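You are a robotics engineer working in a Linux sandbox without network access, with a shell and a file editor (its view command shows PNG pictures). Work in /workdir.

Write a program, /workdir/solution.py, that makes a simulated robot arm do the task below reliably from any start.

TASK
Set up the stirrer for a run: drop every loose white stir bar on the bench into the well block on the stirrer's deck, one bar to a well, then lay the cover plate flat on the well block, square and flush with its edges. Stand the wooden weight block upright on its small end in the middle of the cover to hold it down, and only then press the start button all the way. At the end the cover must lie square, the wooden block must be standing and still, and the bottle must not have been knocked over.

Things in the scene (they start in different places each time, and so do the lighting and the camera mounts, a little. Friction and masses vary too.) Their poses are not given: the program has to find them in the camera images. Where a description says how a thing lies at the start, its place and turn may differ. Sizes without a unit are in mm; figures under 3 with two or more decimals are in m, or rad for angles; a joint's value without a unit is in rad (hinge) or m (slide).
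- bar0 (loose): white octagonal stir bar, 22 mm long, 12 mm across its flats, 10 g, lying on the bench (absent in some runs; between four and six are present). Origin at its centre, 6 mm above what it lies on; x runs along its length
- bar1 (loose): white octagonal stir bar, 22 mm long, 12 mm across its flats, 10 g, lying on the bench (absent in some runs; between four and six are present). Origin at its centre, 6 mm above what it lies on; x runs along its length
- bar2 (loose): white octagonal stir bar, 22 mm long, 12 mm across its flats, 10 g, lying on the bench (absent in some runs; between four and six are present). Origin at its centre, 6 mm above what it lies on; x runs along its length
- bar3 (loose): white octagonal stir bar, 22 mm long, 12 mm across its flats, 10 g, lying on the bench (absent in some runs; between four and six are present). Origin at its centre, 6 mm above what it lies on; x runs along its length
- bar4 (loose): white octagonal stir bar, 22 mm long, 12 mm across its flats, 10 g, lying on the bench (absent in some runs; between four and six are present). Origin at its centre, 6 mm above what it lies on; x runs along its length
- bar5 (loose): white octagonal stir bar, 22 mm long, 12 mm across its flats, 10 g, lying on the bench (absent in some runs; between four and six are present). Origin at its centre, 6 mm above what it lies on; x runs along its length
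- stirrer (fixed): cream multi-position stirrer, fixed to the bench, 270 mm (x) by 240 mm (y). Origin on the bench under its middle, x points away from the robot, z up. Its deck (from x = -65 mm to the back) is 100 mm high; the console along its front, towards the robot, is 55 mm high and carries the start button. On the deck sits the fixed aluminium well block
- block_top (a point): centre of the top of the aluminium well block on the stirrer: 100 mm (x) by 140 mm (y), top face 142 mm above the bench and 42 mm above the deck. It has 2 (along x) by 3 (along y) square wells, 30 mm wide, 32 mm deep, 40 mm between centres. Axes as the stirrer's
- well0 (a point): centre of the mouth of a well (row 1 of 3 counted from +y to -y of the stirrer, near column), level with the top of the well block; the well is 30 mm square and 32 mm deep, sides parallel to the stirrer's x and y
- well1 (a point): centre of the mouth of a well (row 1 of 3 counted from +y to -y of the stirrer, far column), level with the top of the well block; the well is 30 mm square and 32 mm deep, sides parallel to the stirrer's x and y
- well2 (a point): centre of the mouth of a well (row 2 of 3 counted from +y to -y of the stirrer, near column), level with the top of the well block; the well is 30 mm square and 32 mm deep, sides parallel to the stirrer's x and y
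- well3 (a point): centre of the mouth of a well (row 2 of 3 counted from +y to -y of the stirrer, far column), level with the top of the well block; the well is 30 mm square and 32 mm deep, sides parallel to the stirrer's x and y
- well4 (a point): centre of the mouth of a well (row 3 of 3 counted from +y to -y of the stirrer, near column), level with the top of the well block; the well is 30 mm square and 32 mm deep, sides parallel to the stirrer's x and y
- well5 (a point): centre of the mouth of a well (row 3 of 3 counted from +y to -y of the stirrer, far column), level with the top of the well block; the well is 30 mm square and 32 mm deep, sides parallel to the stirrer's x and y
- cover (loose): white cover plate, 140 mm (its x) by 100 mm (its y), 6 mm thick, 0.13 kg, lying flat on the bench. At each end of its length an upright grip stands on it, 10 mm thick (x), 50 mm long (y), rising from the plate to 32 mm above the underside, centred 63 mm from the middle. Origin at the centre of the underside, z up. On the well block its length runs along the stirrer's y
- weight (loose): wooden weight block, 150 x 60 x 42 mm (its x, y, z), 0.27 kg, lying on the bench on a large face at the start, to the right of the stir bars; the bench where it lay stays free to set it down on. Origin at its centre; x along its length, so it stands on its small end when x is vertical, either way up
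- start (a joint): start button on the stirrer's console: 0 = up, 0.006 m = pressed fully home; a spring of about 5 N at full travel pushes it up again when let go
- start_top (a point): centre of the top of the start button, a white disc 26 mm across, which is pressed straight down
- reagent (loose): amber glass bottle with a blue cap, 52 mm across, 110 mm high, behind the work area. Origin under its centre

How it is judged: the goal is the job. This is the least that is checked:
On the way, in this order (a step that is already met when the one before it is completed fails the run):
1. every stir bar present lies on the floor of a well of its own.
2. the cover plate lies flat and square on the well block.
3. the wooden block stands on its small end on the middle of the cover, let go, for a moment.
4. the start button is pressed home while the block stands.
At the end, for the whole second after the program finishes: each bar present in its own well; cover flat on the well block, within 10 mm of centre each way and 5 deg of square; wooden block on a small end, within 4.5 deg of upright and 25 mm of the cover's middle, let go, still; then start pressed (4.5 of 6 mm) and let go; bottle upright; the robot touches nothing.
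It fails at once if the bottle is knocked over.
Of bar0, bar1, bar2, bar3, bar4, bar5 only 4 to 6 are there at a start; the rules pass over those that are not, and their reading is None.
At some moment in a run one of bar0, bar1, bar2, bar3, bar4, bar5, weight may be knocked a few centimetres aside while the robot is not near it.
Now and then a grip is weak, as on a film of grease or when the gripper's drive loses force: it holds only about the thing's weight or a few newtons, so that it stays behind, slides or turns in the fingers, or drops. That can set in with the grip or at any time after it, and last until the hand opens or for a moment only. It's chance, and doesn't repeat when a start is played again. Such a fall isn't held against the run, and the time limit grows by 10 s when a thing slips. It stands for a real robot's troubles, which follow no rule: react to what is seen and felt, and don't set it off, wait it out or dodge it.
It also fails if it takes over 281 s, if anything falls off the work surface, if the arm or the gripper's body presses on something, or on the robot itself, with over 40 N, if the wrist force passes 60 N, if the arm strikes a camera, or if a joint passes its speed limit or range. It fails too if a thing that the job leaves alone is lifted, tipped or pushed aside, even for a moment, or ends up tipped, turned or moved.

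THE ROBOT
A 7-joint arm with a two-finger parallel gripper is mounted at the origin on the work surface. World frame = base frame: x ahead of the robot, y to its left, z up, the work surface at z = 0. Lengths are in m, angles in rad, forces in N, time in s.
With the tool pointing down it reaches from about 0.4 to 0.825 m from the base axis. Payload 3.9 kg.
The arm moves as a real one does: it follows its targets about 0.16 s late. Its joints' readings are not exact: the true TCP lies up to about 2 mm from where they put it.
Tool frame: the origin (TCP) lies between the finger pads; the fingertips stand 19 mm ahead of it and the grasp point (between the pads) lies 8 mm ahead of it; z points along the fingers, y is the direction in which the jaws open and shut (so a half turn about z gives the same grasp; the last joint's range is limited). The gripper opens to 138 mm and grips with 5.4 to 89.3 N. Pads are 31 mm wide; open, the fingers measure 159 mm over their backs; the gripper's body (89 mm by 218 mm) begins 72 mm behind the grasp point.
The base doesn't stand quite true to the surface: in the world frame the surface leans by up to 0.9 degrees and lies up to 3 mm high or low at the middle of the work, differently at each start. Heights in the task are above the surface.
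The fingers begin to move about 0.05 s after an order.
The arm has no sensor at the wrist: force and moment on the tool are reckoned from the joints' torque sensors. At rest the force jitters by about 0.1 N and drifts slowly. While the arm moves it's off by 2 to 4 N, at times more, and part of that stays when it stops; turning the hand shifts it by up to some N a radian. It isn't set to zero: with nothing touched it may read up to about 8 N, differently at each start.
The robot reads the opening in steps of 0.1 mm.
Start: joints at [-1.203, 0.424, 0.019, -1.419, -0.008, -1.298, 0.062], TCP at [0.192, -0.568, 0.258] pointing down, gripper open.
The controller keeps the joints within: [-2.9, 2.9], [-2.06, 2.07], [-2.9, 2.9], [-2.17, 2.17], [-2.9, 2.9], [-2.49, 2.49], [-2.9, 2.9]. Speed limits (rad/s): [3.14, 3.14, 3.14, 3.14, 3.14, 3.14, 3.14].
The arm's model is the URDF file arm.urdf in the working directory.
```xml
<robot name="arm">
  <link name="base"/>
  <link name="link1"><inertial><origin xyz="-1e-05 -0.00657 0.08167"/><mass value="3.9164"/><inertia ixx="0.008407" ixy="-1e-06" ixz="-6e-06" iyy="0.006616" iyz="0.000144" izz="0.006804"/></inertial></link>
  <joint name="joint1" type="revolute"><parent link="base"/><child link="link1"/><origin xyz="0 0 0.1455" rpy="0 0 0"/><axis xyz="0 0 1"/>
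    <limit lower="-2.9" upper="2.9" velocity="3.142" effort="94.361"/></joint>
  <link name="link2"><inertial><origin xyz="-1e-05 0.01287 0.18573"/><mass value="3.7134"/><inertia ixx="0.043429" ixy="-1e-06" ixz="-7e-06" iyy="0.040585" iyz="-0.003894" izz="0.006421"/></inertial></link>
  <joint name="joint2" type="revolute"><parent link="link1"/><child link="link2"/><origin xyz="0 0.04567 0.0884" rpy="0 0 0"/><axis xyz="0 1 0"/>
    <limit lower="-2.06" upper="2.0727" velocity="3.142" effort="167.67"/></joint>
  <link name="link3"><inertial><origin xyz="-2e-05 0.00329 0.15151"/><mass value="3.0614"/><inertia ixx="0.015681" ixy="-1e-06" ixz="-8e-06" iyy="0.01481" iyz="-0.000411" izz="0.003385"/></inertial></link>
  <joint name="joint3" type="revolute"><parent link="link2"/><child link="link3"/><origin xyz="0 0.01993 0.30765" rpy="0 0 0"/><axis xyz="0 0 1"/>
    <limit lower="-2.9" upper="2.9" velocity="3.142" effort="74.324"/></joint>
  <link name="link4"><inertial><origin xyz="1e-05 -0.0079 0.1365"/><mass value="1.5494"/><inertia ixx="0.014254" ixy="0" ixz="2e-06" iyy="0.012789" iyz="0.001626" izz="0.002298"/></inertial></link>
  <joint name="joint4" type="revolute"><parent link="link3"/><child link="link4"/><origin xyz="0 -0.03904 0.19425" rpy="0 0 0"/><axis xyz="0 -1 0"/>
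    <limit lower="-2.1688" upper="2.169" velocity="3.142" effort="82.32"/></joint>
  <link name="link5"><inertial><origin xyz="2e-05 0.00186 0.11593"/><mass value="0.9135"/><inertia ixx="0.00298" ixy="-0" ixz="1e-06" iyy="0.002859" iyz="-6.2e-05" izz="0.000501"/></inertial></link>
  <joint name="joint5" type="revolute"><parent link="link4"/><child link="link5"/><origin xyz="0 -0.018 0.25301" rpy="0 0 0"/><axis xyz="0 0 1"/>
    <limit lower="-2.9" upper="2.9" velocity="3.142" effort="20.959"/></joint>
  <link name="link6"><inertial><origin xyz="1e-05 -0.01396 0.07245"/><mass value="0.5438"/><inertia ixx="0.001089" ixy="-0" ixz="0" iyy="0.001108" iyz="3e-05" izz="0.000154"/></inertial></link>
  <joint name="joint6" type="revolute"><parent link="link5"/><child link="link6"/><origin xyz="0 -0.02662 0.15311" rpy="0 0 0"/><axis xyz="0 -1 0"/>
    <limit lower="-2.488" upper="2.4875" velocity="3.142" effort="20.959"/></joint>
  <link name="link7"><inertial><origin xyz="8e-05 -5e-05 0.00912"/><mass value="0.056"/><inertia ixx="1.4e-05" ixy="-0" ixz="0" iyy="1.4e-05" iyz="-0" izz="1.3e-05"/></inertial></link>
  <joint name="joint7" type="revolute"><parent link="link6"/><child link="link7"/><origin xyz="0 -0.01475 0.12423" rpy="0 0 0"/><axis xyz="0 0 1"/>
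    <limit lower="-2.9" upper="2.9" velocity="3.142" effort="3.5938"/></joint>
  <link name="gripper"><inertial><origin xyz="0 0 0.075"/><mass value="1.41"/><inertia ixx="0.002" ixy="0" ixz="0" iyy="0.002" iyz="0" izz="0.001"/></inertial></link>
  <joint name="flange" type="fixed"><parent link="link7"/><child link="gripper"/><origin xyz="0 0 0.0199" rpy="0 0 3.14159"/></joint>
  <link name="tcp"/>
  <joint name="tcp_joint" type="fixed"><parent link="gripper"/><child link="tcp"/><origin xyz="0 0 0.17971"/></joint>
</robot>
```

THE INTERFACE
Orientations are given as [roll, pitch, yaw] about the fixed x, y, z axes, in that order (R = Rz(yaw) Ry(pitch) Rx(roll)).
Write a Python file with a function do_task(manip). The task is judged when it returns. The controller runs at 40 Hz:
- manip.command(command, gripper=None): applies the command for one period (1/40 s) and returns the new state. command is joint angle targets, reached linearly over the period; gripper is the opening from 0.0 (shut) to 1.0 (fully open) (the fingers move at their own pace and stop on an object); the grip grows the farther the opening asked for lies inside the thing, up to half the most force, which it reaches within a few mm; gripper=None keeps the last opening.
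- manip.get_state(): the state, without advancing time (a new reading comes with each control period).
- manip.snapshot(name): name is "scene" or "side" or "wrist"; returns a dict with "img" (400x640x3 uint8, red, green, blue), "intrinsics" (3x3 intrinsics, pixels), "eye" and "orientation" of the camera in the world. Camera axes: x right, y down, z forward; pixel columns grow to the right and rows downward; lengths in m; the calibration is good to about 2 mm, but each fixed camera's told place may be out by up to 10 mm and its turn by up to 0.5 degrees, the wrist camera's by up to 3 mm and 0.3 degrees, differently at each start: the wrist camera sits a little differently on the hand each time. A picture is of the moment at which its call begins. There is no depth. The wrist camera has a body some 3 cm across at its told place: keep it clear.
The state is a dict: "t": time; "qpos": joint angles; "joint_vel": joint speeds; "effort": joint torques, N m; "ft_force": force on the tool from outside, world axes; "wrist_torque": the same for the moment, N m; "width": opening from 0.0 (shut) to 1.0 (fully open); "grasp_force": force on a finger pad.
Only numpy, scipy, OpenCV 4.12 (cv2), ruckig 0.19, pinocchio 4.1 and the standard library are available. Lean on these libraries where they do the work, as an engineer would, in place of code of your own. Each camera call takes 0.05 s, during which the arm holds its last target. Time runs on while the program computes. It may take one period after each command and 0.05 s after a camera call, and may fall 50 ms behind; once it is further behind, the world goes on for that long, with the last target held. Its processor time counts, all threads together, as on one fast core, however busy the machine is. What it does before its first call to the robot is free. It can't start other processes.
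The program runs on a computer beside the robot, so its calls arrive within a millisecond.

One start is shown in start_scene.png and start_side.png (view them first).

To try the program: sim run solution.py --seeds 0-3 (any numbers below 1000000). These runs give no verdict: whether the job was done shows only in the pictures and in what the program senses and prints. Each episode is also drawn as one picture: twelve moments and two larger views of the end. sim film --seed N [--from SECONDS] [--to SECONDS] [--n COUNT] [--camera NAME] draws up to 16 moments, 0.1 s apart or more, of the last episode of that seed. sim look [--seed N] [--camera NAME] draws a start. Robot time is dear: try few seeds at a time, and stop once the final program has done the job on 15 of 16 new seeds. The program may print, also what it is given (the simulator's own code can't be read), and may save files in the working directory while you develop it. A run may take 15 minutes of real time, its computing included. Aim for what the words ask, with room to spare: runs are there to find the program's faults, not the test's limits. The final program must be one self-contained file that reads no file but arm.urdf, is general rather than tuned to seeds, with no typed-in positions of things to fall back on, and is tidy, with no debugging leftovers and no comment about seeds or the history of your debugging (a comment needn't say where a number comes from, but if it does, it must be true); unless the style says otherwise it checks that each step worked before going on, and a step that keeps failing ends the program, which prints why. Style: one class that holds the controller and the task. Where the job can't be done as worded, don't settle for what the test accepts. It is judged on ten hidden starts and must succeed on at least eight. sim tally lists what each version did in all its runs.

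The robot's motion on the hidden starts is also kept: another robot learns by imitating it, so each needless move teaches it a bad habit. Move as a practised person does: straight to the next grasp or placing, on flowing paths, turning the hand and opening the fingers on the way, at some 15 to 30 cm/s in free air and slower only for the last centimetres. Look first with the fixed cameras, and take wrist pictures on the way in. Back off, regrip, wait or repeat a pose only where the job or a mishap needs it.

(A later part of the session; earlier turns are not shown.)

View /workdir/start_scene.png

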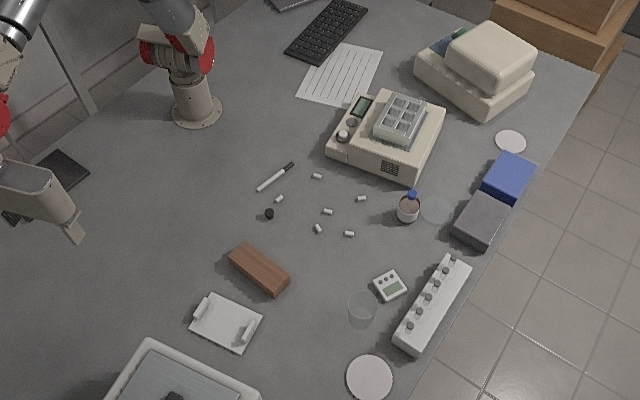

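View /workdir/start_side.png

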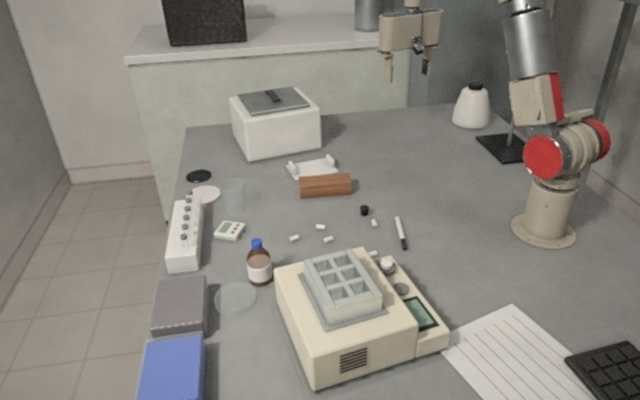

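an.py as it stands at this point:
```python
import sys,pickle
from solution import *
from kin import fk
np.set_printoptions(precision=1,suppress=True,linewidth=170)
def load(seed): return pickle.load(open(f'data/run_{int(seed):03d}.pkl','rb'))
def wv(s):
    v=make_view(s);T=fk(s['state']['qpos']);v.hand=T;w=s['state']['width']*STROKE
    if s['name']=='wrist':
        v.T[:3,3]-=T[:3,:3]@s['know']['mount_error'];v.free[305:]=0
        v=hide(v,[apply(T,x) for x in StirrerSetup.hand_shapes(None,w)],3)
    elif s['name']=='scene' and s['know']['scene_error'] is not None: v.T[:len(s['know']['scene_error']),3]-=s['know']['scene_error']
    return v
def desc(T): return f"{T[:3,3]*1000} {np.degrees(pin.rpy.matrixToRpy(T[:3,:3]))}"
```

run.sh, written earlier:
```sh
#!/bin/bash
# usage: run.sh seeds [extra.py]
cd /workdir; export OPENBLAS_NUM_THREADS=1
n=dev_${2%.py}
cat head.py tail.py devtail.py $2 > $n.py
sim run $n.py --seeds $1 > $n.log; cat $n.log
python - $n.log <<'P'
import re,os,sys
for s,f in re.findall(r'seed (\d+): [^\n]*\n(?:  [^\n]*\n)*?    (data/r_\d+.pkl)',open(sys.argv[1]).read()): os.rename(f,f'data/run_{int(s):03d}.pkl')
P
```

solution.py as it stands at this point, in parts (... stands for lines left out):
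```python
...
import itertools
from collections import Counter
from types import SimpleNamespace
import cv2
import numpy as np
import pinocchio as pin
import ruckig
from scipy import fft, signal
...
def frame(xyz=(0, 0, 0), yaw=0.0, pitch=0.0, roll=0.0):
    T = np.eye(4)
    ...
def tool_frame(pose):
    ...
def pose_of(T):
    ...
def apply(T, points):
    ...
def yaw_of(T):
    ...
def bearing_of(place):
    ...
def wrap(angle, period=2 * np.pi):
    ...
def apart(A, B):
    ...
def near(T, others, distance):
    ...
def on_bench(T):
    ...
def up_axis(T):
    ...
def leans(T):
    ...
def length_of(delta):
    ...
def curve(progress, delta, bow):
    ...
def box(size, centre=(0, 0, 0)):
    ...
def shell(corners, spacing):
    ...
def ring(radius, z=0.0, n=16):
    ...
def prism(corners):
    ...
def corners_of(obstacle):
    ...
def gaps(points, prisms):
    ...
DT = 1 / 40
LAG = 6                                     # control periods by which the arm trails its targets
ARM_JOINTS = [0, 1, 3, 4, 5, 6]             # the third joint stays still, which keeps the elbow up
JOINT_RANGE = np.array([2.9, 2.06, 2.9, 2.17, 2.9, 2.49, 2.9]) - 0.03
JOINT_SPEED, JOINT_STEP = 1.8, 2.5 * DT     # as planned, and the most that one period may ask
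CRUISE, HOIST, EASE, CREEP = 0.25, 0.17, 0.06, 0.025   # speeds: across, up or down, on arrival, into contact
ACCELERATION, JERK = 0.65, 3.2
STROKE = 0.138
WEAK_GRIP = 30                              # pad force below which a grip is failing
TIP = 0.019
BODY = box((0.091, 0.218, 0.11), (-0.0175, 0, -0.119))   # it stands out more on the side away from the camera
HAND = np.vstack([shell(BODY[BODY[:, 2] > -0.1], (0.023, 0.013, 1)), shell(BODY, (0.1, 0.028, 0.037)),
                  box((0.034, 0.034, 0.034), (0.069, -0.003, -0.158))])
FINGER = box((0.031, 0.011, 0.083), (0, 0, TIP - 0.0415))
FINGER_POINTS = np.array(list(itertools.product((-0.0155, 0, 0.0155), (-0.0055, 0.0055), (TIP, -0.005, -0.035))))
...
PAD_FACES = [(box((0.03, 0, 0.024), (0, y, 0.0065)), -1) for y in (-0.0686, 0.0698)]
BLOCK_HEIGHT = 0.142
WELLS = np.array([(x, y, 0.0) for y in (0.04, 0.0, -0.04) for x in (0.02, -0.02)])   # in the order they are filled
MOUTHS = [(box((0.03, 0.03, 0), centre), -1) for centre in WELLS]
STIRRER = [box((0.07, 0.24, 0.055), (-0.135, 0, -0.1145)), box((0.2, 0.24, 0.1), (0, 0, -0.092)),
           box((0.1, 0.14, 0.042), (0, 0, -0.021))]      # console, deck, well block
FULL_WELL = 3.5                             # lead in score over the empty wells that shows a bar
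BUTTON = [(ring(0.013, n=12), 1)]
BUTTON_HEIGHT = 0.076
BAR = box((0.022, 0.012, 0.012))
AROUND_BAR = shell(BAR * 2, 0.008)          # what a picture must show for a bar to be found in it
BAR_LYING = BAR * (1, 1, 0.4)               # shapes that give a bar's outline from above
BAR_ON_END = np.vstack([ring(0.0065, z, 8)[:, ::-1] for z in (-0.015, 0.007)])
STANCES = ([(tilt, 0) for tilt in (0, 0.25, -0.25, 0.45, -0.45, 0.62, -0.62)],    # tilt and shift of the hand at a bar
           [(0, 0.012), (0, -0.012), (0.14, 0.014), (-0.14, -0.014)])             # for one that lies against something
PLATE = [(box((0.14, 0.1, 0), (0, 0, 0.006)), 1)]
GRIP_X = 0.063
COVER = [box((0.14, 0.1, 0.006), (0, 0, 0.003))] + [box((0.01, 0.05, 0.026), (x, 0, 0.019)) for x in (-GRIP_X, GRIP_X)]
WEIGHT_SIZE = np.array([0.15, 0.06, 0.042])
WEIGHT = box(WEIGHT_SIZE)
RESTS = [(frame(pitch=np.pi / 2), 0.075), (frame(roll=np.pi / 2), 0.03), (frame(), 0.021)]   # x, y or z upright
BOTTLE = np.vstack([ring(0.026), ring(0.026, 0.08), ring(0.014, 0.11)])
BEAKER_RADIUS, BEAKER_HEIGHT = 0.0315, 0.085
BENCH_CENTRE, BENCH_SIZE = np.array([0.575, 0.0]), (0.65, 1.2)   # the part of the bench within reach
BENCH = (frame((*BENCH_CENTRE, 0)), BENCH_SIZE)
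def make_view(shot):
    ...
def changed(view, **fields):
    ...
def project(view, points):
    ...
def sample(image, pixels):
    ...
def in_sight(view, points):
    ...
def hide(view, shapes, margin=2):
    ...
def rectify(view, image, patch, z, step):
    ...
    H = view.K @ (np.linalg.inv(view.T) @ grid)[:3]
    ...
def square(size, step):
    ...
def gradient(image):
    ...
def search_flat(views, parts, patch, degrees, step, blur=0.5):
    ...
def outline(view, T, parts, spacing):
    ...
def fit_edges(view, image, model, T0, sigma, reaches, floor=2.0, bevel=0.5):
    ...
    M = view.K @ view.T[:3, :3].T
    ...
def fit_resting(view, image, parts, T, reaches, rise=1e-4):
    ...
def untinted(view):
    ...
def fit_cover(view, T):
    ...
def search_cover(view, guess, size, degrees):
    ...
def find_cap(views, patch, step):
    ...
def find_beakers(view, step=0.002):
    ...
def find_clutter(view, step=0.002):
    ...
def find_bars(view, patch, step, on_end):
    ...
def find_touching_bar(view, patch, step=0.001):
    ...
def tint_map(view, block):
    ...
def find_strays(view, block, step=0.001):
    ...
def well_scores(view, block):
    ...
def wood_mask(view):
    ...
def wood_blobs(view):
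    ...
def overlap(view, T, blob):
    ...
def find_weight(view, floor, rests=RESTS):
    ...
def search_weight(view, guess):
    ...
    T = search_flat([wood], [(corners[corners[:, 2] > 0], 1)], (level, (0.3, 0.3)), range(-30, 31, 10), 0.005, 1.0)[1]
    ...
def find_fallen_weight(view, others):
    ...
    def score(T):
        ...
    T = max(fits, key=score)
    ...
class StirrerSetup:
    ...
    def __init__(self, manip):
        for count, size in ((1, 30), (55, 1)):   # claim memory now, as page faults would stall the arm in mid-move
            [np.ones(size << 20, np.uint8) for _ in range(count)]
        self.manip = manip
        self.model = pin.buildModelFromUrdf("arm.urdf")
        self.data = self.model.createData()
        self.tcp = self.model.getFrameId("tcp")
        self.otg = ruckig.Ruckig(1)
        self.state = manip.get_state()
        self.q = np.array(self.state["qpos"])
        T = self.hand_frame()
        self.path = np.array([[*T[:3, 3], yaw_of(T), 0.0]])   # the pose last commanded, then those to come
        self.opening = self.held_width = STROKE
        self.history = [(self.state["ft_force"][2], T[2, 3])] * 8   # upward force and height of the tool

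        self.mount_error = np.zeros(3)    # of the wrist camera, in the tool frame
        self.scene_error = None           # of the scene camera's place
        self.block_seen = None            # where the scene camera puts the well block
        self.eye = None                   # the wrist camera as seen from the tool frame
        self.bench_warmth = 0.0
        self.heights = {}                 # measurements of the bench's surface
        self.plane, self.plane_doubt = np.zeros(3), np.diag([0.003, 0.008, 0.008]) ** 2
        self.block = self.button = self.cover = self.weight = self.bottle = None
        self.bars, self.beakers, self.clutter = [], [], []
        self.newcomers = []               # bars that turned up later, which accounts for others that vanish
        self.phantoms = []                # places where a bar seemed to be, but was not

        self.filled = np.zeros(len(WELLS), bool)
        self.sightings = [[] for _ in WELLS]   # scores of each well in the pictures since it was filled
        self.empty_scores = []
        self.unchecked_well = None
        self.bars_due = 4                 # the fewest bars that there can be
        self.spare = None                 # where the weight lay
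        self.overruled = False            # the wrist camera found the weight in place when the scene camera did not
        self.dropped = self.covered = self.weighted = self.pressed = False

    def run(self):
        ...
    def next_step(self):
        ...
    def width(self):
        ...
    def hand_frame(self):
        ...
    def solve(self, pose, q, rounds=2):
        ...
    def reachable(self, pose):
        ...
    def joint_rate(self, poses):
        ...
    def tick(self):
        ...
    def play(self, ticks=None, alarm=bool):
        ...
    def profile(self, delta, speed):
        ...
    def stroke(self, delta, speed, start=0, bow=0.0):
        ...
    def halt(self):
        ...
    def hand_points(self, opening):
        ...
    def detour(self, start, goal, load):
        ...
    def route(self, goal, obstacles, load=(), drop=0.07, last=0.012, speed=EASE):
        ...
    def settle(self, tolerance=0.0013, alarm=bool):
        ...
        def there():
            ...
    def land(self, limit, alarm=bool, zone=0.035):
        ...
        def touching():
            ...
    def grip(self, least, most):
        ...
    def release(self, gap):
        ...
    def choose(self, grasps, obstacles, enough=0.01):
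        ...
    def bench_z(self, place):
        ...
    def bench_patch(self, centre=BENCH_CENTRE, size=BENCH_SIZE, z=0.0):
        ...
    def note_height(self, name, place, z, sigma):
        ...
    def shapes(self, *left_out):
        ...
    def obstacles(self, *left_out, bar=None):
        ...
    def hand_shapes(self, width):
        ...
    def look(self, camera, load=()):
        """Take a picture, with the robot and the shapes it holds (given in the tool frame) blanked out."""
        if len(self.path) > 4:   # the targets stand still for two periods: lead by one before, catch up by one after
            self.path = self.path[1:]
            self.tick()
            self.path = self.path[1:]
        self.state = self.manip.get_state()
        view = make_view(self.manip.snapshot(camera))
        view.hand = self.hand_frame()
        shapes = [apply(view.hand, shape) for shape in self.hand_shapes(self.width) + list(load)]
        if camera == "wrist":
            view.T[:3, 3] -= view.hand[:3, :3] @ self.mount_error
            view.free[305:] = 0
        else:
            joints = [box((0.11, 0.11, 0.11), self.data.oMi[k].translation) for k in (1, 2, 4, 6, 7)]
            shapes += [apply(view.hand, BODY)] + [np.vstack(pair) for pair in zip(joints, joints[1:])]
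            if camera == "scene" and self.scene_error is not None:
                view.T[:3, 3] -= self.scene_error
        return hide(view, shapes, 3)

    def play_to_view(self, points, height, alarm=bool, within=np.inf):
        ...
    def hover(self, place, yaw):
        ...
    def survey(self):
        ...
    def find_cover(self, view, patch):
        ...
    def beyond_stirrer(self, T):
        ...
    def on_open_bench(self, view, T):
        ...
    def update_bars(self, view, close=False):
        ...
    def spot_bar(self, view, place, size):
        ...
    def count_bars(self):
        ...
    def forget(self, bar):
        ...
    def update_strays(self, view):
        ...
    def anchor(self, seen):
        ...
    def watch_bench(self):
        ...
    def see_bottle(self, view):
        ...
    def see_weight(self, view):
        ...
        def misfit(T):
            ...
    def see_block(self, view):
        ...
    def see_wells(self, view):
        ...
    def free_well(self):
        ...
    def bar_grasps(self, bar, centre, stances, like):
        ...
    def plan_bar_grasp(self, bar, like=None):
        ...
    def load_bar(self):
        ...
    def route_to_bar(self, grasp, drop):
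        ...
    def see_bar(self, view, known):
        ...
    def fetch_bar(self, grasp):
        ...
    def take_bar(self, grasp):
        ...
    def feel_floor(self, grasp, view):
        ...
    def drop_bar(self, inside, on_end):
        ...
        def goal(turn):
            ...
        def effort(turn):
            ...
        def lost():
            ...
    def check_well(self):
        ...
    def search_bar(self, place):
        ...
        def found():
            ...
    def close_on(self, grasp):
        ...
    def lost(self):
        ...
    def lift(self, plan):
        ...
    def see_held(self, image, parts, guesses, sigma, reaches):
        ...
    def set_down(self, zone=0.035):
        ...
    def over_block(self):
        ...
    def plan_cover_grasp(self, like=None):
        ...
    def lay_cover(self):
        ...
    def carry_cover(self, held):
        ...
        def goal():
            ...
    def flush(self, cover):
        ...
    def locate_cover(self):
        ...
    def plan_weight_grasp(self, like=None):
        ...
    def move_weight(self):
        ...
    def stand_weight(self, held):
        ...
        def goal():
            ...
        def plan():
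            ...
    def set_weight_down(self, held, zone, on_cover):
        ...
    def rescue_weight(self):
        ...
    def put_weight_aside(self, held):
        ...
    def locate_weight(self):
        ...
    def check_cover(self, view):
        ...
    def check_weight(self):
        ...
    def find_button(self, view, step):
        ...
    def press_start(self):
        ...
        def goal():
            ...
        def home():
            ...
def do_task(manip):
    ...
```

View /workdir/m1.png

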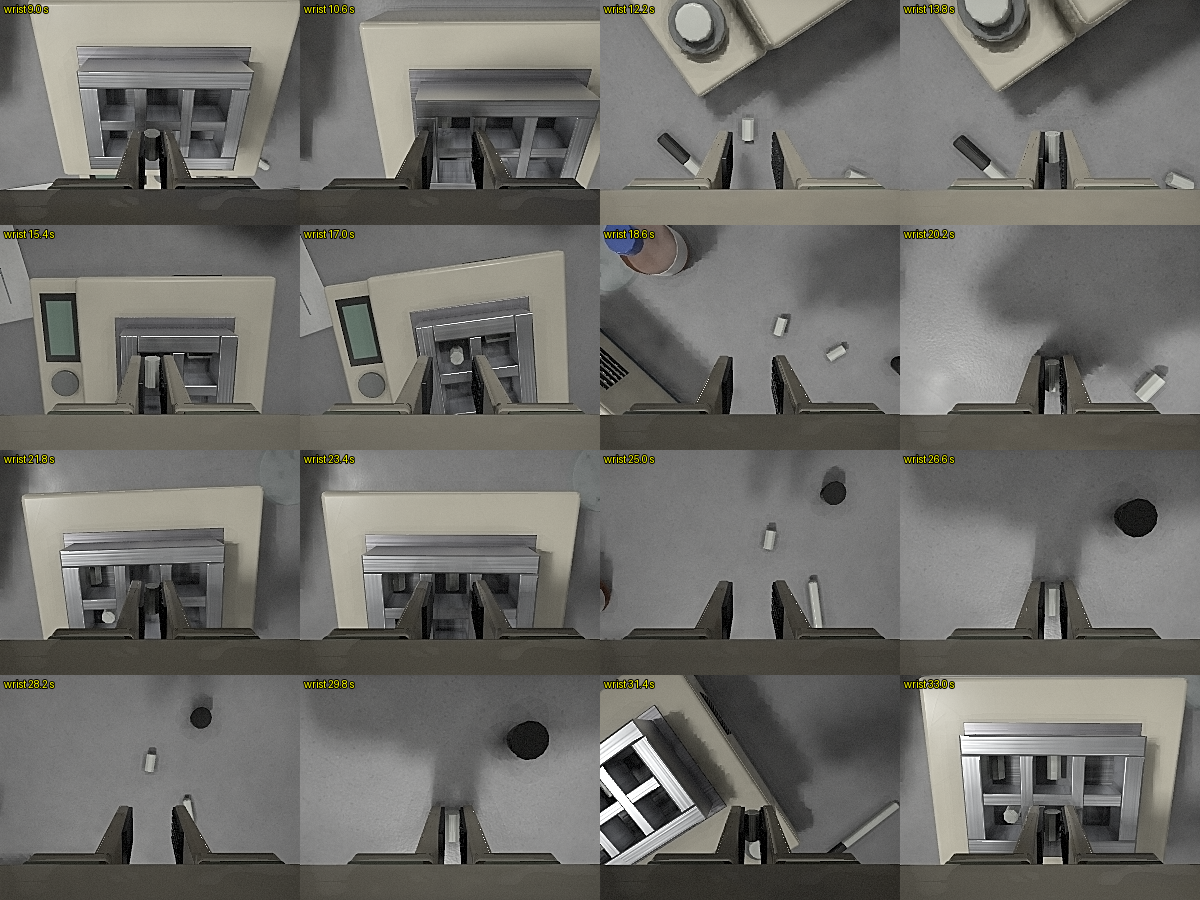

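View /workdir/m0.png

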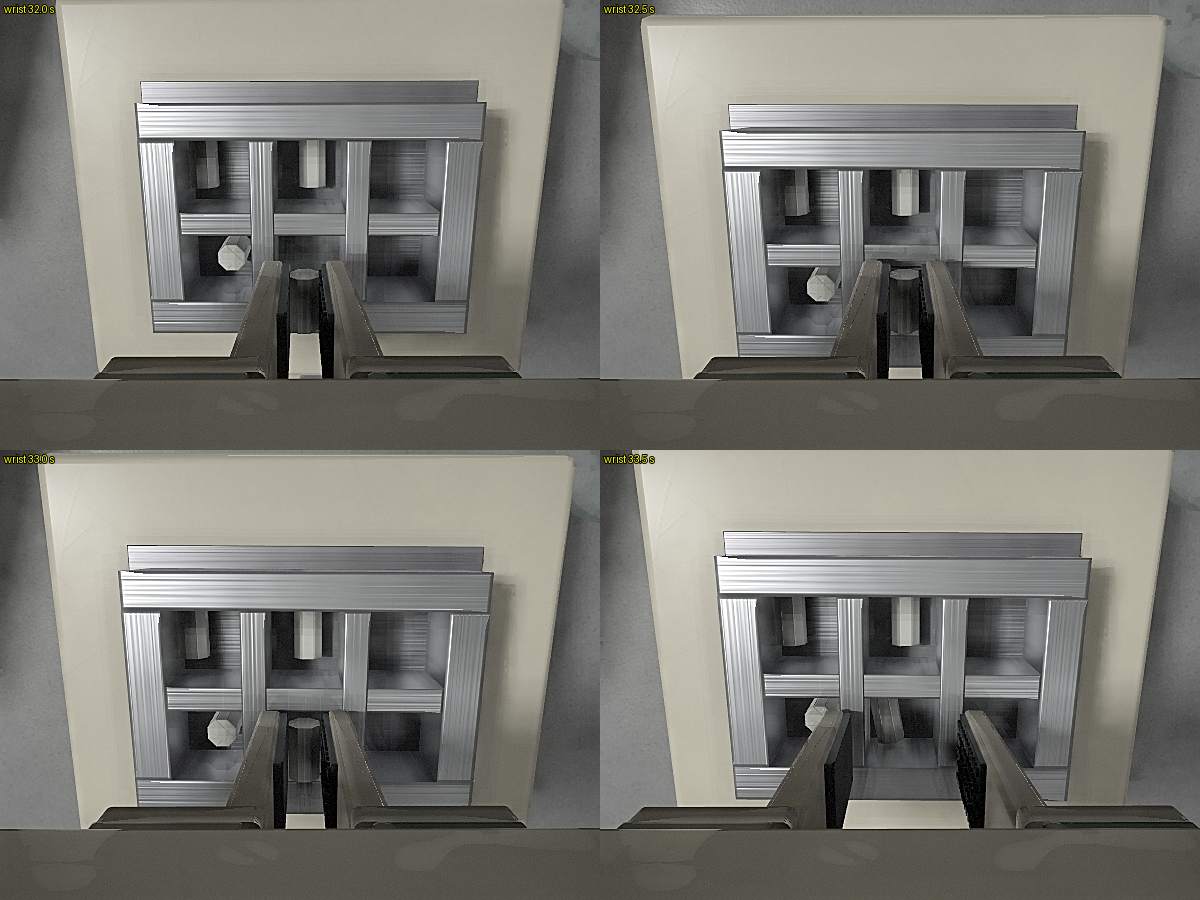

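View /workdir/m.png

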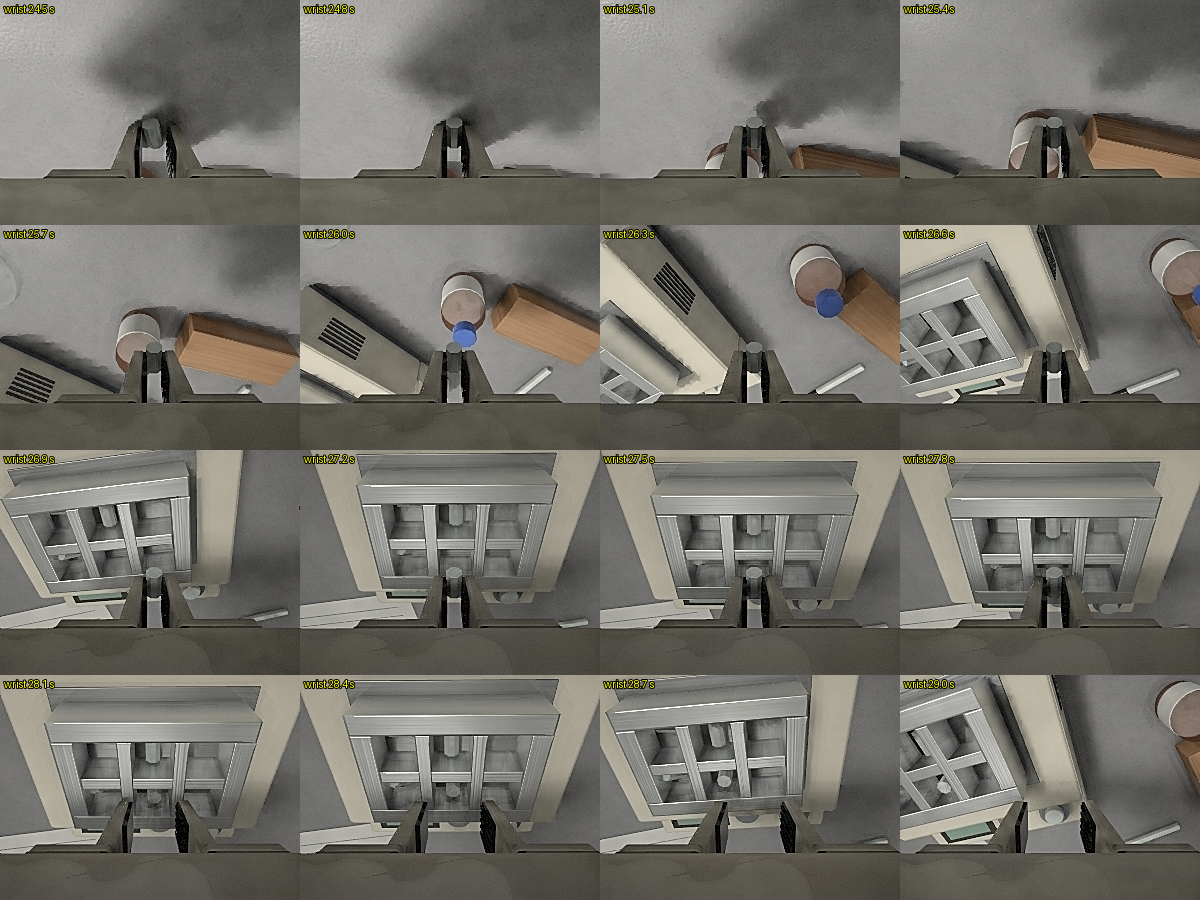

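```bash
cd /workdir && f=$(sim film --seed 212 --from 16.0 --to 16.8 --n 9 --camera wrist | awk '{print $2}'); cp $f m1.png; f=$(sim film --seed 215 --from 27.7 --to 28.5 --n 9 --camera wrist | awk '{print $2}'); cp $f m0.png; ./run.sh 212,215 | grep -v "^      "; cat b19.py
```

View /workdir/m1.png

View /workdir/m0.png

```text
seed 212: ran (52.96 s, 0.11 s of it while the program computed)
  peaks (forces smoothed over 0.04 s; joint_speed as a share of its limit): {'wrist_N': 15.2, 'joint_speed': 0.42}
  printed:
    4.6 s, load_bar: the bar is not where it seemed to be
    Done after 51.5 s.
    plane [ 0.0005 -0.0001  0.0006] 2 filled 4 [21.3, 24.6, 23.2, 19.0, 0.0, 0.0]
    weak [(28.9, 12, 19)] slow [(4.6, 'watch_bench', 96, 0, 30), (10.3, 'watch_bench', 68, 0, 22), (16.3, 'watch_bench', 68, 0, 21), (22.9, 'watch_bench', 78, 0, 16), (29.5, 'watch_bench', 62, 0, 3)]
    data/r_1799227521419435651.pkl
seed 215: ran (49.76 s, 0.33 s of it while the program computed)
  peaks (forces smoothed over 0.04 s; joint_speed as a share of its limit): {'wrist_N': 23.0, 'joint_speed': 0.43}
  printed:
    Done after 48.0 s.
    plane [-0.0017 -0.0147 -0.0049] 3 filled 4 [10.0, 10.4, 11.7, 0.0, 0.0, 0.0]
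    weak [(3.9, 12, 22), (34.2, 10, 19)] slow [(20.8, 'watch_bench', 68, 0, 20)]
    data/r_1799227505431962124.pkl
seed 212 drawn, picture: /workdir/pics/film_95_212.png
seed 215 drawn, picture: /workdir/pics/film_95_215.png
2 run
from an import *
rows=[]
for sd in sys.argv[1:]:
    r=load(sd);F=[];E=[];tiles=[]
    for i,s in enumerate(r['shots']):
        if s['name']=='wrist' and s['who'] in('check_well',):
            n=s['know']['filled'].sum();v=wv(s);B=s['know']['block']
            sc=well_scores(v,B)
            for k,f in enumerate(sc):
                if np.isfinite(f): (F if k<n else E).append(f)
            im=rectify(v,s['img'][:,:,::-1].copy()*(v.free[...,None]>0),(B@frame(yaw=-np.pi/2),(.14,.1)),-.024,.0006)[0][::-1].copy()
            for k,w in enumerate(WELLS): cv2.putText(im,'%.0f'%sc[k],(int((.07-w[1])/.0006)-30,12 if w[0]>0 else 162),0,.4,(0,255,255) if k<n else (0,0,255))
            tiles.append(im)
    print(sd,'full',np.sort(F),'\n   empty',np.sort(E))
    rows.append(np.hstack((tiles+[tiles[0]*0]*8)[:7]))
cv2.imwrite('m.png',np.vstack(rows))
```

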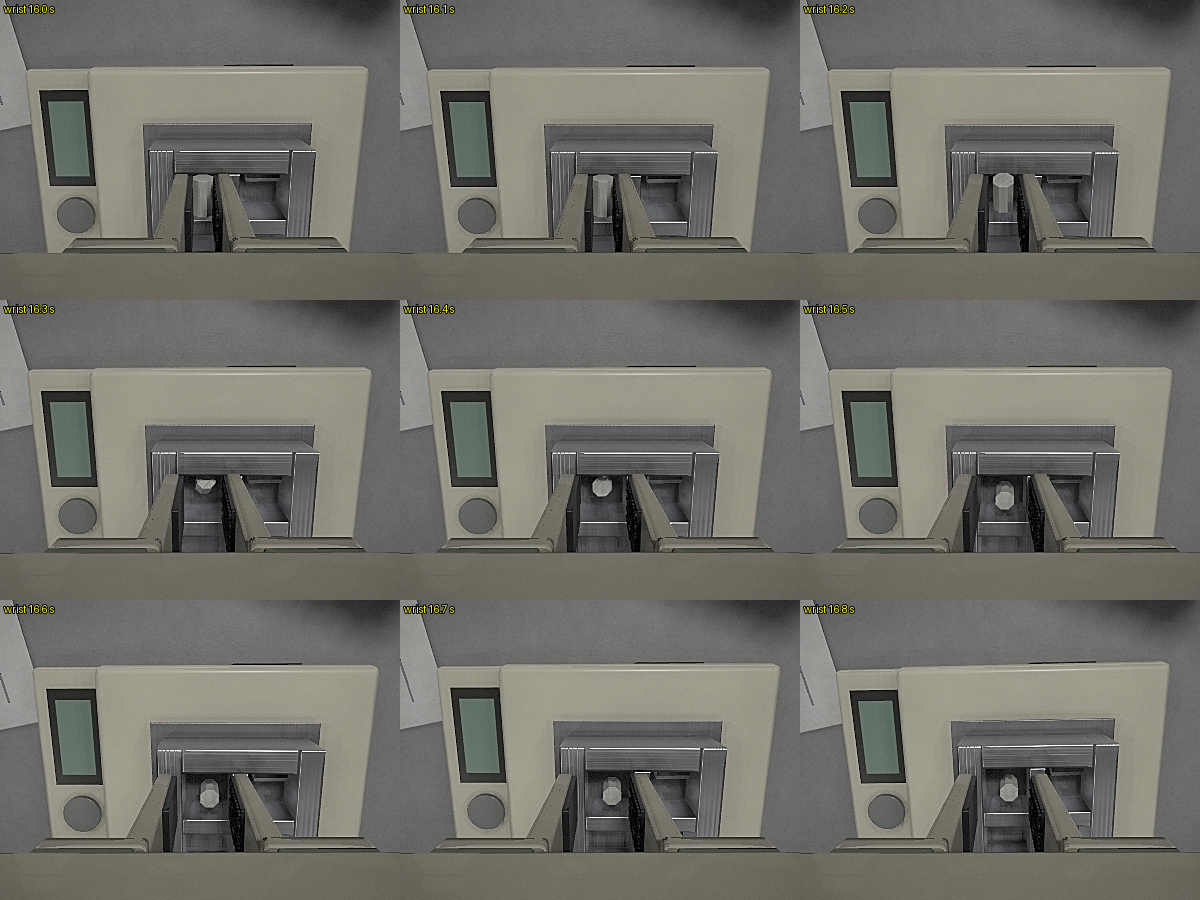

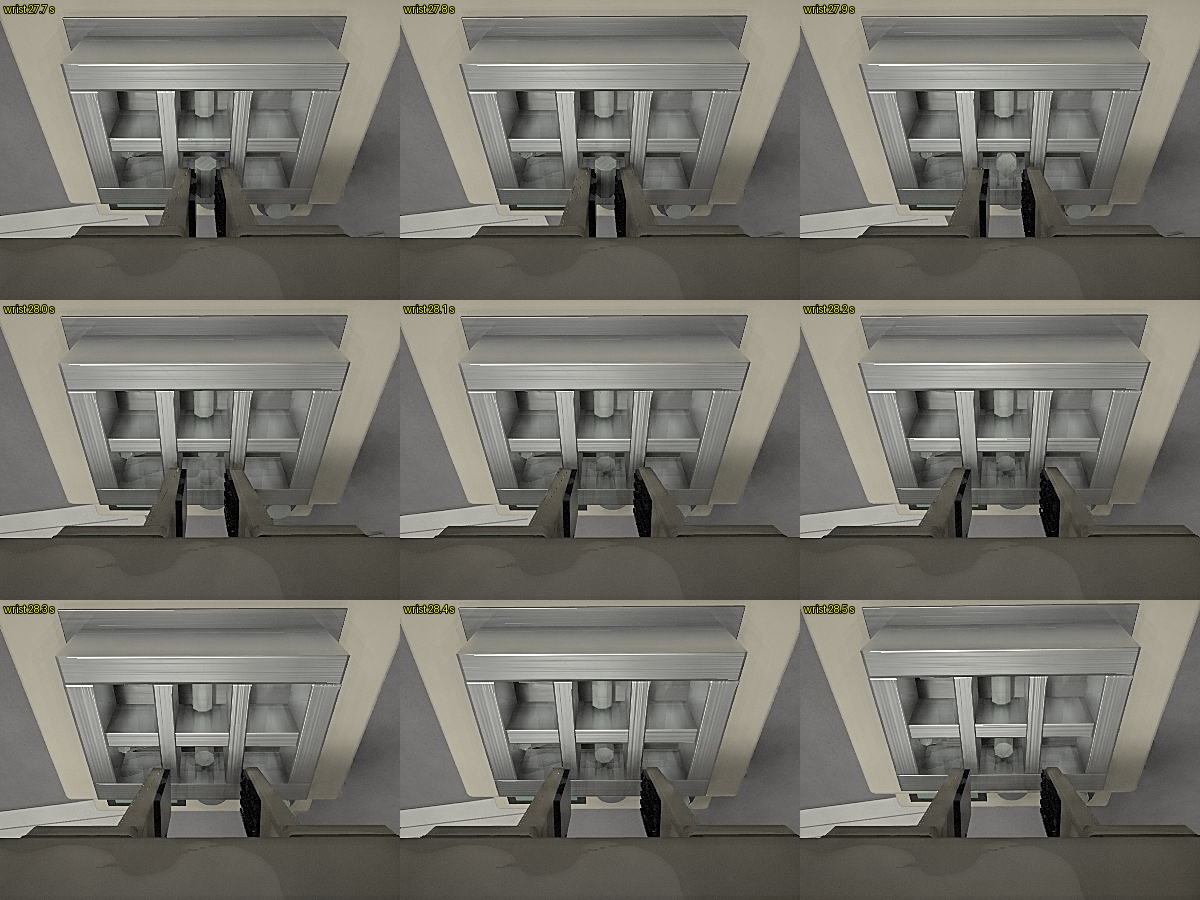

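```bash
cd /workdir && export OPENBLAS_NUM_THREADS=1; cat > b48.py <<'E'
from an import *
OCT=np.vstack([np.c_[np.full(8,x),.0065*np.cos((np.arange(8)+.5)*np.pi/4),.0065*np.sin((np.arange(8)+.5)*np.pi/4)] for x in(-.011,.011)])
def drops(seeds):
  for seed in seeds:
    try: r=load(seed)
    except Exception: continue
    c=r['cmd'];t=np.array([x[2]['t'] for x in c]);S=r['shots']
    for i,s in enumerate(S):
        if s['who']!='drop_bar' or S[i+1]['who']!='watch_bench' or i+2>=len(S) or S[i+2]['who']!='check_well': continue
        j=np.searchsorted(t,s['state']['t']);j2=j
        while c[j2][1]<.05: j2+=1
        j0=j
        while c[j0][1]<.05: j0-=1
        while c[j0+1][2]['grasp_force']<25: j0+=1
        H=fk(c[j2+2][2]['qpos']);G=fk(c[j0][2]['qpos']);cmd=tool_frame(c[j2][3])
        B=S[i+1]['know']['block'];n=int(S[i+1]['know']['filled'].sum())-1
        yield SimpleNamespace(seed=seed,s=s,H=H,G=G,cmd=cmd,B=B,n=n,after=S[i+2],pose=c[j2][3],w=s['state']['width']*138,before=S[i-1],gp=c[j0][3])
if __name__=='__main__':
  tiles=[]
  for d in drops(list(range(111,125))+[200,206,212,215]):
    s=d.s;well=apply(d.B,WELLS[d.n]);ax=np.r_[np.cos(d.pose[3]),np.sin(d.pose[3]),0]
    # intended place of the bar in the hand: above the well, 4 mm above the lowest finger corner
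    p=well.copy();p[2]=apply(d.cmd,FINGER)[:,2].min()+.004
    inside=apply(np.linalg.inv(d.cmd),p)
    track=(apply(d.H,inside)-p)@ax*1000
    v=wv(d.after);B2,sh=fit_resting(v,v.grey,MOUTHS,d.B,(5,4,2,2),.0005);blk=(well-apply(B2,WELLS[d.n]))@ax*1000
    v=make_view(s);v.T=np.linalg.inv(fk(s['state']['qpos']))@v.T;v.T[:3,3]-=s['know']['mount_error']
    T=frame(inside,0,d.pose[4])@frame(yaw=np.pi/2*(d.w>17))
    u,w=np.int32(project(v,inside));o=np.array([u-20,w-42]);im=cv2.resize(cv2.normalize(s['img'][o[1]:o[1]+84,o[0]:o[0]+40,::-1],None,0,255,cv2.NORM_MINMAX),None,fx=2.5,fy=2.5,interpolation=cv2.INTER_CUBIC)
    q=(project(v,apply(T,OCT))-o+.5)*2.5
    for y in(q[:,1].min(),q[:,1].max()): cv2.line(im,(0,int(y)),(25,int(y)),(0,255,0));cv2.line(im,(75,int(y)),(100,int(y)),(0,255,0))
    cv2.putText(im,f'{d.seed}.{d.n}',(0,10),0,.4,(0,255,255));tiles.append(im)
    print(d.seed,d.n,'w',round(d.w),'tilt',round(d.pose[4],2),'inside',inside*1000,'track',round(track,1),'block',round(blk,1),round(sh,2),'mount',s['know']['mount_error']*1000)
  tiles+=[tiles[0]*0]*(-len(tiles)%16)
  cv2.imwrite('m.png',np.vstack([np.hstack(tiles[i:i+16]) for i in range(0,len(tiles),16)]))
E
python b48.py
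```

View /workdir/m.png

```text
111 0 w 11 tilt 0.0 inside [ 0.1 -0.  15. ] track 0.4 block 0.3 0.89 mount [-0.4  0.9  0.6]
111 1 w 11 tilt 0.0 inside [ 0.1  0.  15. ] track 1.3 block -0.1 0.9 mount [-0.4  0.9  0.6]
111 2 w 11 tilt 0.0 inside [-0.8  0.  15. ] track -0.7 block -0.1 0.92 mount [-0.4  0.9  0.6]
111 3 w 22 tilt 0.0 inside [-0.5  0.  15. ] track 0.4 block -0.1 0.84 mount [-0.4  0.9  0.6]
111 4 w 21 tilt -0.25 inside [-5.   0.  17.5] track 0.3 block 1.2 0.81 mount [-0.4  0.9  0.6]
112 0 w 11 tilt 0.0 inside [ 2.  0. 15.] track 0.5 block 0.9 0.78 mount [ 1.  2. -0.]
112 1 w 11 tilt 0.0 inside [-0.4  0.  15. ] track 0.6 block -0.1 0.67 mount [ 1.  2. -0.]
112 2 w 11 tilt 0.0 inside [-0.6  0.  15. ] track 0.7 block -0.7 0.88 mount [ 1.  2. -0.]
112 3 w 11 tilt 0.0 inside [-0.4  0.  15. ] track 0.7 block 0.8 0.73 mount [ 1.  2. -0.]
113 0 w 11 tilt 0.0 inside [-0.8  0.  15. ] track 0.6 block 0.8 0.92 mount [3.  0.8 0.6]
113 1 w 21 tilt -0.45 inside [-9.8  0.  17.3] track 0.4 block 0.8 0.9 mount [3.  0.8 0.6]
113 2 w 11 tilt 0.0 inside [-0.  0. 15.] track 0.7 block 0.2 0.89 mount [3.  0.8 0.6]
113 3 w 11 tilt 0.0 inside [-1.2  0.  15. ] track -0.0 block -0.1 0.89 mount [3.  0.8 0.6]
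113 4 w 11 tilt 0.0 inside [ 0.1  0.  15. ] track 0.6 block 0.3 0.84 mount [3.  0.8 0.6]
113 5 w 11 tilt 0.0 inside [-1.9  0.  15. ] track 0.2 block 0.6 0.79 mount [3.  0.8 0.6]
114 0 w 11 tilt 0.0 inside [-0.9  0.  15. ] track 0.4 block 0.4 0.83 mount [-0.3  0.3  2.1]
114 1 w 11 tilt 0.25 inside [ 5.8  0.  17.4] track 0.5 block 0.3 0.89 mount [-0.3  0.3  2.1]
114 2 w 11 tilt 0.45 inside [ 9.4  0.  17.5] track 0.3 block -0.1 0.67 mount [-0.3  0.3  2.1]
114 3 w 11 tilt 0.0 inside [ 1.9  0.  15. ] track -0.7 block -0.1 0.89 mount [-0.3  0.3  2.1]
114 4 w 11 tilt 0.0 inside [-0.5  0.  15. ] track 0.6 block -0.3 0.78 mount [-0.3  0.3  2.1]
115 0 w 11 tilt 0.0 inside [ 0.2  0.  15. ] track 0.6 block 0.1 0.94 mount [1.9 0.  3.9]
115 1 w 21 tilt 0.0 inside [ 0.2  0.  15. ] track 0.5 block 0.1 0.88 mount [1.9 0.  3.9]
115 2 w 21 tilt 0.0 inside [ 2.2  0.  15. ] track -0.7 block -0.1 0.92 mount [1.9 0.  3.9]
115 3 w 11 tilt 0.0 inside [-0.1 -0.  15. ] track 0.6 block -0.0 0.83 mount [1.9 0.  3.9]
115 4 w 12 tilt 0.0 inside [-0.1  0.  15. ] track 0.2 block 0.1 0.89 mount [1.9 0.  3.9]
116 0 w 12 tilt 0.0 inside [ 0.6 -0.  15. ] track 0.6 block 1.8 0.82 mount [ 3.  -1.4  1.4]
116 1 w 11 tilt -0.45 inside [-8.7  0.  17.8] track 0.5 block 2.1 0.76 mount [ 3.  -1.4  1.4]
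116 2 w 12 tilt -0.0 inside [ 0.2  0.  15. ] track 0.6 block 1.2 0.67 mount [ 3.  -1.4  1.4]
116 3 w 21 tilt -0.0 inside [-1.3  0.  15. ] track -0.4 block 1.8 0.86 mount [ 3.  -1.4  1.4]
116 4 w 11 tilt -0.0 inside [-1.4 -0.  15. ] track -0.5 block 2.4 0.9 mount [ 3.  -1.4  1.4]
117 0 w 11 tilt 0.0 inside [-0.2  0.  15. ] track 0.6 block 0.3 0.88 mount [1.6 0.4 3.5]
117 1 w 22 tilt 0.0 inside [ 0.4  0.  15. ] track 0.1 block 0.1 0.9 mount [1.6 0.4 3.5]
117 2 w 11 tilt 0.0 inside [ 0.5  0.  15. ] track 0.5 block -0.2 0.89 mount [1.6 0.4 3.5]
117 3 w 11 tilt 0.0 inside [ 0.1  0.  15. ] track 0.5 block 0.4 0.77 mount [1.6 0.4 3.5]
117 4 w 11 tilt -0.25 inside [-3.9  0.  17.8] track 0.3 block -0.1 0.84 mount [1.6 0.4 3.5]
117 5 w 11 tilt 0.0 inside [-0.1 -0.  15. ] track 0.2 block 0.6 0.89 mount [1.6 0.4 3.5]
118 0 w 11 tilt 0.0 inside [-0.2 -0.  15. ] track -0.5 block -0.3 0.97 mount [ 0.7 -0.8  1.8]
118 1 w 11 tilt 0.0 inside [ 1.  0. 15.] track 0.4 block 0.1 0.84 mount [ 0.7 -0.8  1.8]
118 2 w 11 tilt 0.0 inside [ 0.5  0.  15. ] track 0.5 block -0.5 0.83 mount [ 0.7 -0.8  1.8]
118 3 w 11 tilt 0.0 inside [-0.3  0.  15. ] track 0.6 block -0.0 0.89 mount [ 0.7 -0.8  1.8]
118 4 w 11 tilt 0.0 inside [ 0.2  0.  15. ] track 0.3 block 0.6 0.91 mount [ 0.7 -0.8  1.8]
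119 0 w 21 tilt 0.0 inside [-0.5  0.  15. ] track -0.3 block 2.2 0.78 mount [-2.6  0.9 -0.5]
119 1 w 11 tilt -0.25 inside [-5.   0.  17.5] track 0.1 block 0.5 0.9 mount [-2.6  0.9 -0.5]
119 2 w 11 tilt 0.0 inside [-0.1  0.  15. ] track 0.5 block 1.3 0.72 mount [-2.6  0.9 -0.5]
119 3 w 11 tilt -0.25 inside [-5.5  0.  17.4] track -0.2 block 0.7 0.8 mount [-2.6  0.9 -0.5]
120 0 w 12 tilt 0.0 inside [-1.1 -0.  15. ] track 0.1 block 1.3 0.78 mount [ 1.  -1.2  1.6]
120 1 w 11 tilt 0.0 inside [-0.1  0.  15. ] track -0.1 block 1.5 0.86 mount [ 1.  -1.2  1.6]
120 2 w 11 tilt 0.0 inside [ 0.2  0.  15. ] track -0.2 block 1.5 0.69 mount [ 1.  -1.2  1.6]
120 3 w 11 tilt 0.0 inside [ 0.  0. 15.] track 0.0 block 0.4 0.85 mount [ 1.  -1.2  1.6]
121 0 w 11 tilt 0.0 inside [-0.2  0.  15. ] track 0.6 block 0.4 0.86 mount [ 2.2  2.2 -0.4]
121 1 w 11 tilt 0.0 inside [-0.3  0.  15. ] track 0.4 block 1.4 0.92 mount [ 2.2  2.2 -0.4]
121 2 w 21 tilt 0.25 inside [ 4.8  0.  17.6] track 0.5 block -0.6 0.94 mount [ 2.2  2.2 -0.4]
121 3 w 21 tilt 0.0 inside [-0.9 -0.  15. ] track 0.0 block -0.4 0.82 mount [ 2.2  2.2 -0.4]
122 0 w 11 tilt 0.0 inside [ 1.8 -0.  15. ] track -0.6 block 2.3 0.72 mount [-0.4  0.6  2.4]
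122 1 w 11 tilt 0.25 inside [ 5.8 -0.  17.3] track 0.7 block 2.3 0.84 mount [-0.4  0.6  2.4]
122 2 w 11 tilt 0.0 inside [-0.1  0.  15. ] track -0.5 block 1.6 0.59 mount [-0.4  0.6  2.4]
122 3 w 11 tilt -0.25 inside [-4.   0.  17.8] track -0.4 block 2.5 0.62 mount [-0.4  0.6  2.4]
123 0 w 11 tilt 0.0 inside [ 0.1 -0.  15. ] track 0.5 block 1.0 0.66 mount [ 0.1 -0.  -0.4]
123 1 w 21 tilt -0.0 inside [-1.4  0.  15. ] track 0.5 block 0.1 0.83 mount [ 0.1 -0.  -0.4]
123 2 w 21 tilt -0.25 inside [-4.7  0.  17.6] track 0.4 block -0.4 0.83 mount [ 0.1 -0.  -0.4]
123 3 w 11 tilt 0.25 inside [ 4.1 -0.  17.8] track 0.5 block 0.0 0.92 mount [ 0.1 -0.  -0.4]
123 4 w 11 tilt 0.0 inside [-0.8  0.  15. ] track 0.6 block 0.0 0.85 mount [ 0.1 -0.  -0.4]
124 0 w 11 tilt 0.0 inside [-0.1 -0.  15. ] track 0.3 block -0.1 0.91 mount [-1.2  0.5  1.7]
124 1 w 11 tilt 0.0 inside [-0.5  0.  15. ] track 0.1 block -0.1 0.9 mount [-1.2  0.5  1.7]
124 2 w 11 tilt 0.0 inside [-0.1  0.  15. ] track -0.1 block -0.4 0.83 mount [-1.2  0.5  1.7]
124 3 w 11 tilt 0.0 inside [ 1.  0. 15.] track 0.1 block 0.1 0.87 mount [-1.2  0.5  1.7]
200 0 w 11 tilt 0.0 inside [-0.2  0.  15. ] track 0.7 block 0.0 0.92 mount [ 1.2 -0.5  1.7]
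200 1 w 11 tilt 0.25 inside [ 5.5 -0.  17.4] track 0.5 block 0.1 0.73 mount [ 1.2 -0.5  1.7]
200 2 w 11 tilt 0.0 inside [-0.4  0.  15. ] track 0.5 block 3.0 0.7 mount [ 1.2 -0.5  1.7]
200 3 w 16 tilt 0.0 inside [ 0.1  0.  15. ] track 0.7 block -1.0 0.89 mount [ 1.2 -0.5  1.7]
200 4 w 21 tilt 0.0 inside [ 0.  0. 15.] track 0.9 block -1.0 0.75 mount [ 1.2 -0.5  1.7]
200 5 w 21 tilt 0.0 inside [-0.5 -0.  15. ] track -0.2 block 1.8 0.77 mount [ 1.2 -0.5  1.7]
206 0 w 11 tilt 0.0 inside [-0.  0. 15.] track -0.2 block 2.7 0.79 mount [1.6 0.2 1.9]
206 1 w 11 tilt 0.45 inside [ 8.6  0.  17.9] track 0.5 block -0.3 0.71 mount [1.6 0.2 1.9]
206 2 w 21 tilt -0.0 inside [ 0.9  0.  15. ] track -0.3 block 2.3 0.71 mount [1.6 0.2 1.9]
206 3 w 11 tilt 0.0 inside [-0.3  0.  15. ] track 0.5 block -0.0 0.92 mount [1.6 0.2 1.9]
212 0 w 11 tilt 0.25 inside [ 8.6  0.  16.6] track 0.4 block 1.9 0.58 mount [-2.4 -1.2 -0.3]
212 1 w 11 tilt 0.0 inside [-0.3  0.  15. ] track -0.1 block -2.0 0.76 mount [-2.4 -1.2 -0.3]
212 2 w 11 tilt 0.0 inside [-0.1  0.  15. ] track 0.4 block 0.9 0.88 mount [-2.4 -1.2 -0.3]
212 3 w 11 tilt 0.0 inside [ 0.  0. 15.] track 0.5 block 0.4 0.87 mount [-2.4 -1.2 -0.3]
215 0 w 12 tilt 0.0 inside [-0.1  0.  15. ] track 0.4 block -0.3 0.93 mount [1.  0.3 1.6]
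215 1 w 10 tilt 0.45 inside [ 9.4 -0.  17.5] track 0.6 block 0.2 0.91 mount [1.  0.3 1.6]
215 2 w 11 tilt -0.0 inside [ 0.6  0.  15. ] track 0.4 block -0.1 0.91 mount [1.  0.3 1.6]
215 3 w 11 tilt 0.45 inside [ 7.6  0.  18.4] track 0.7 block 0.2 0.88 mount [1.  0.3 1.6]
```

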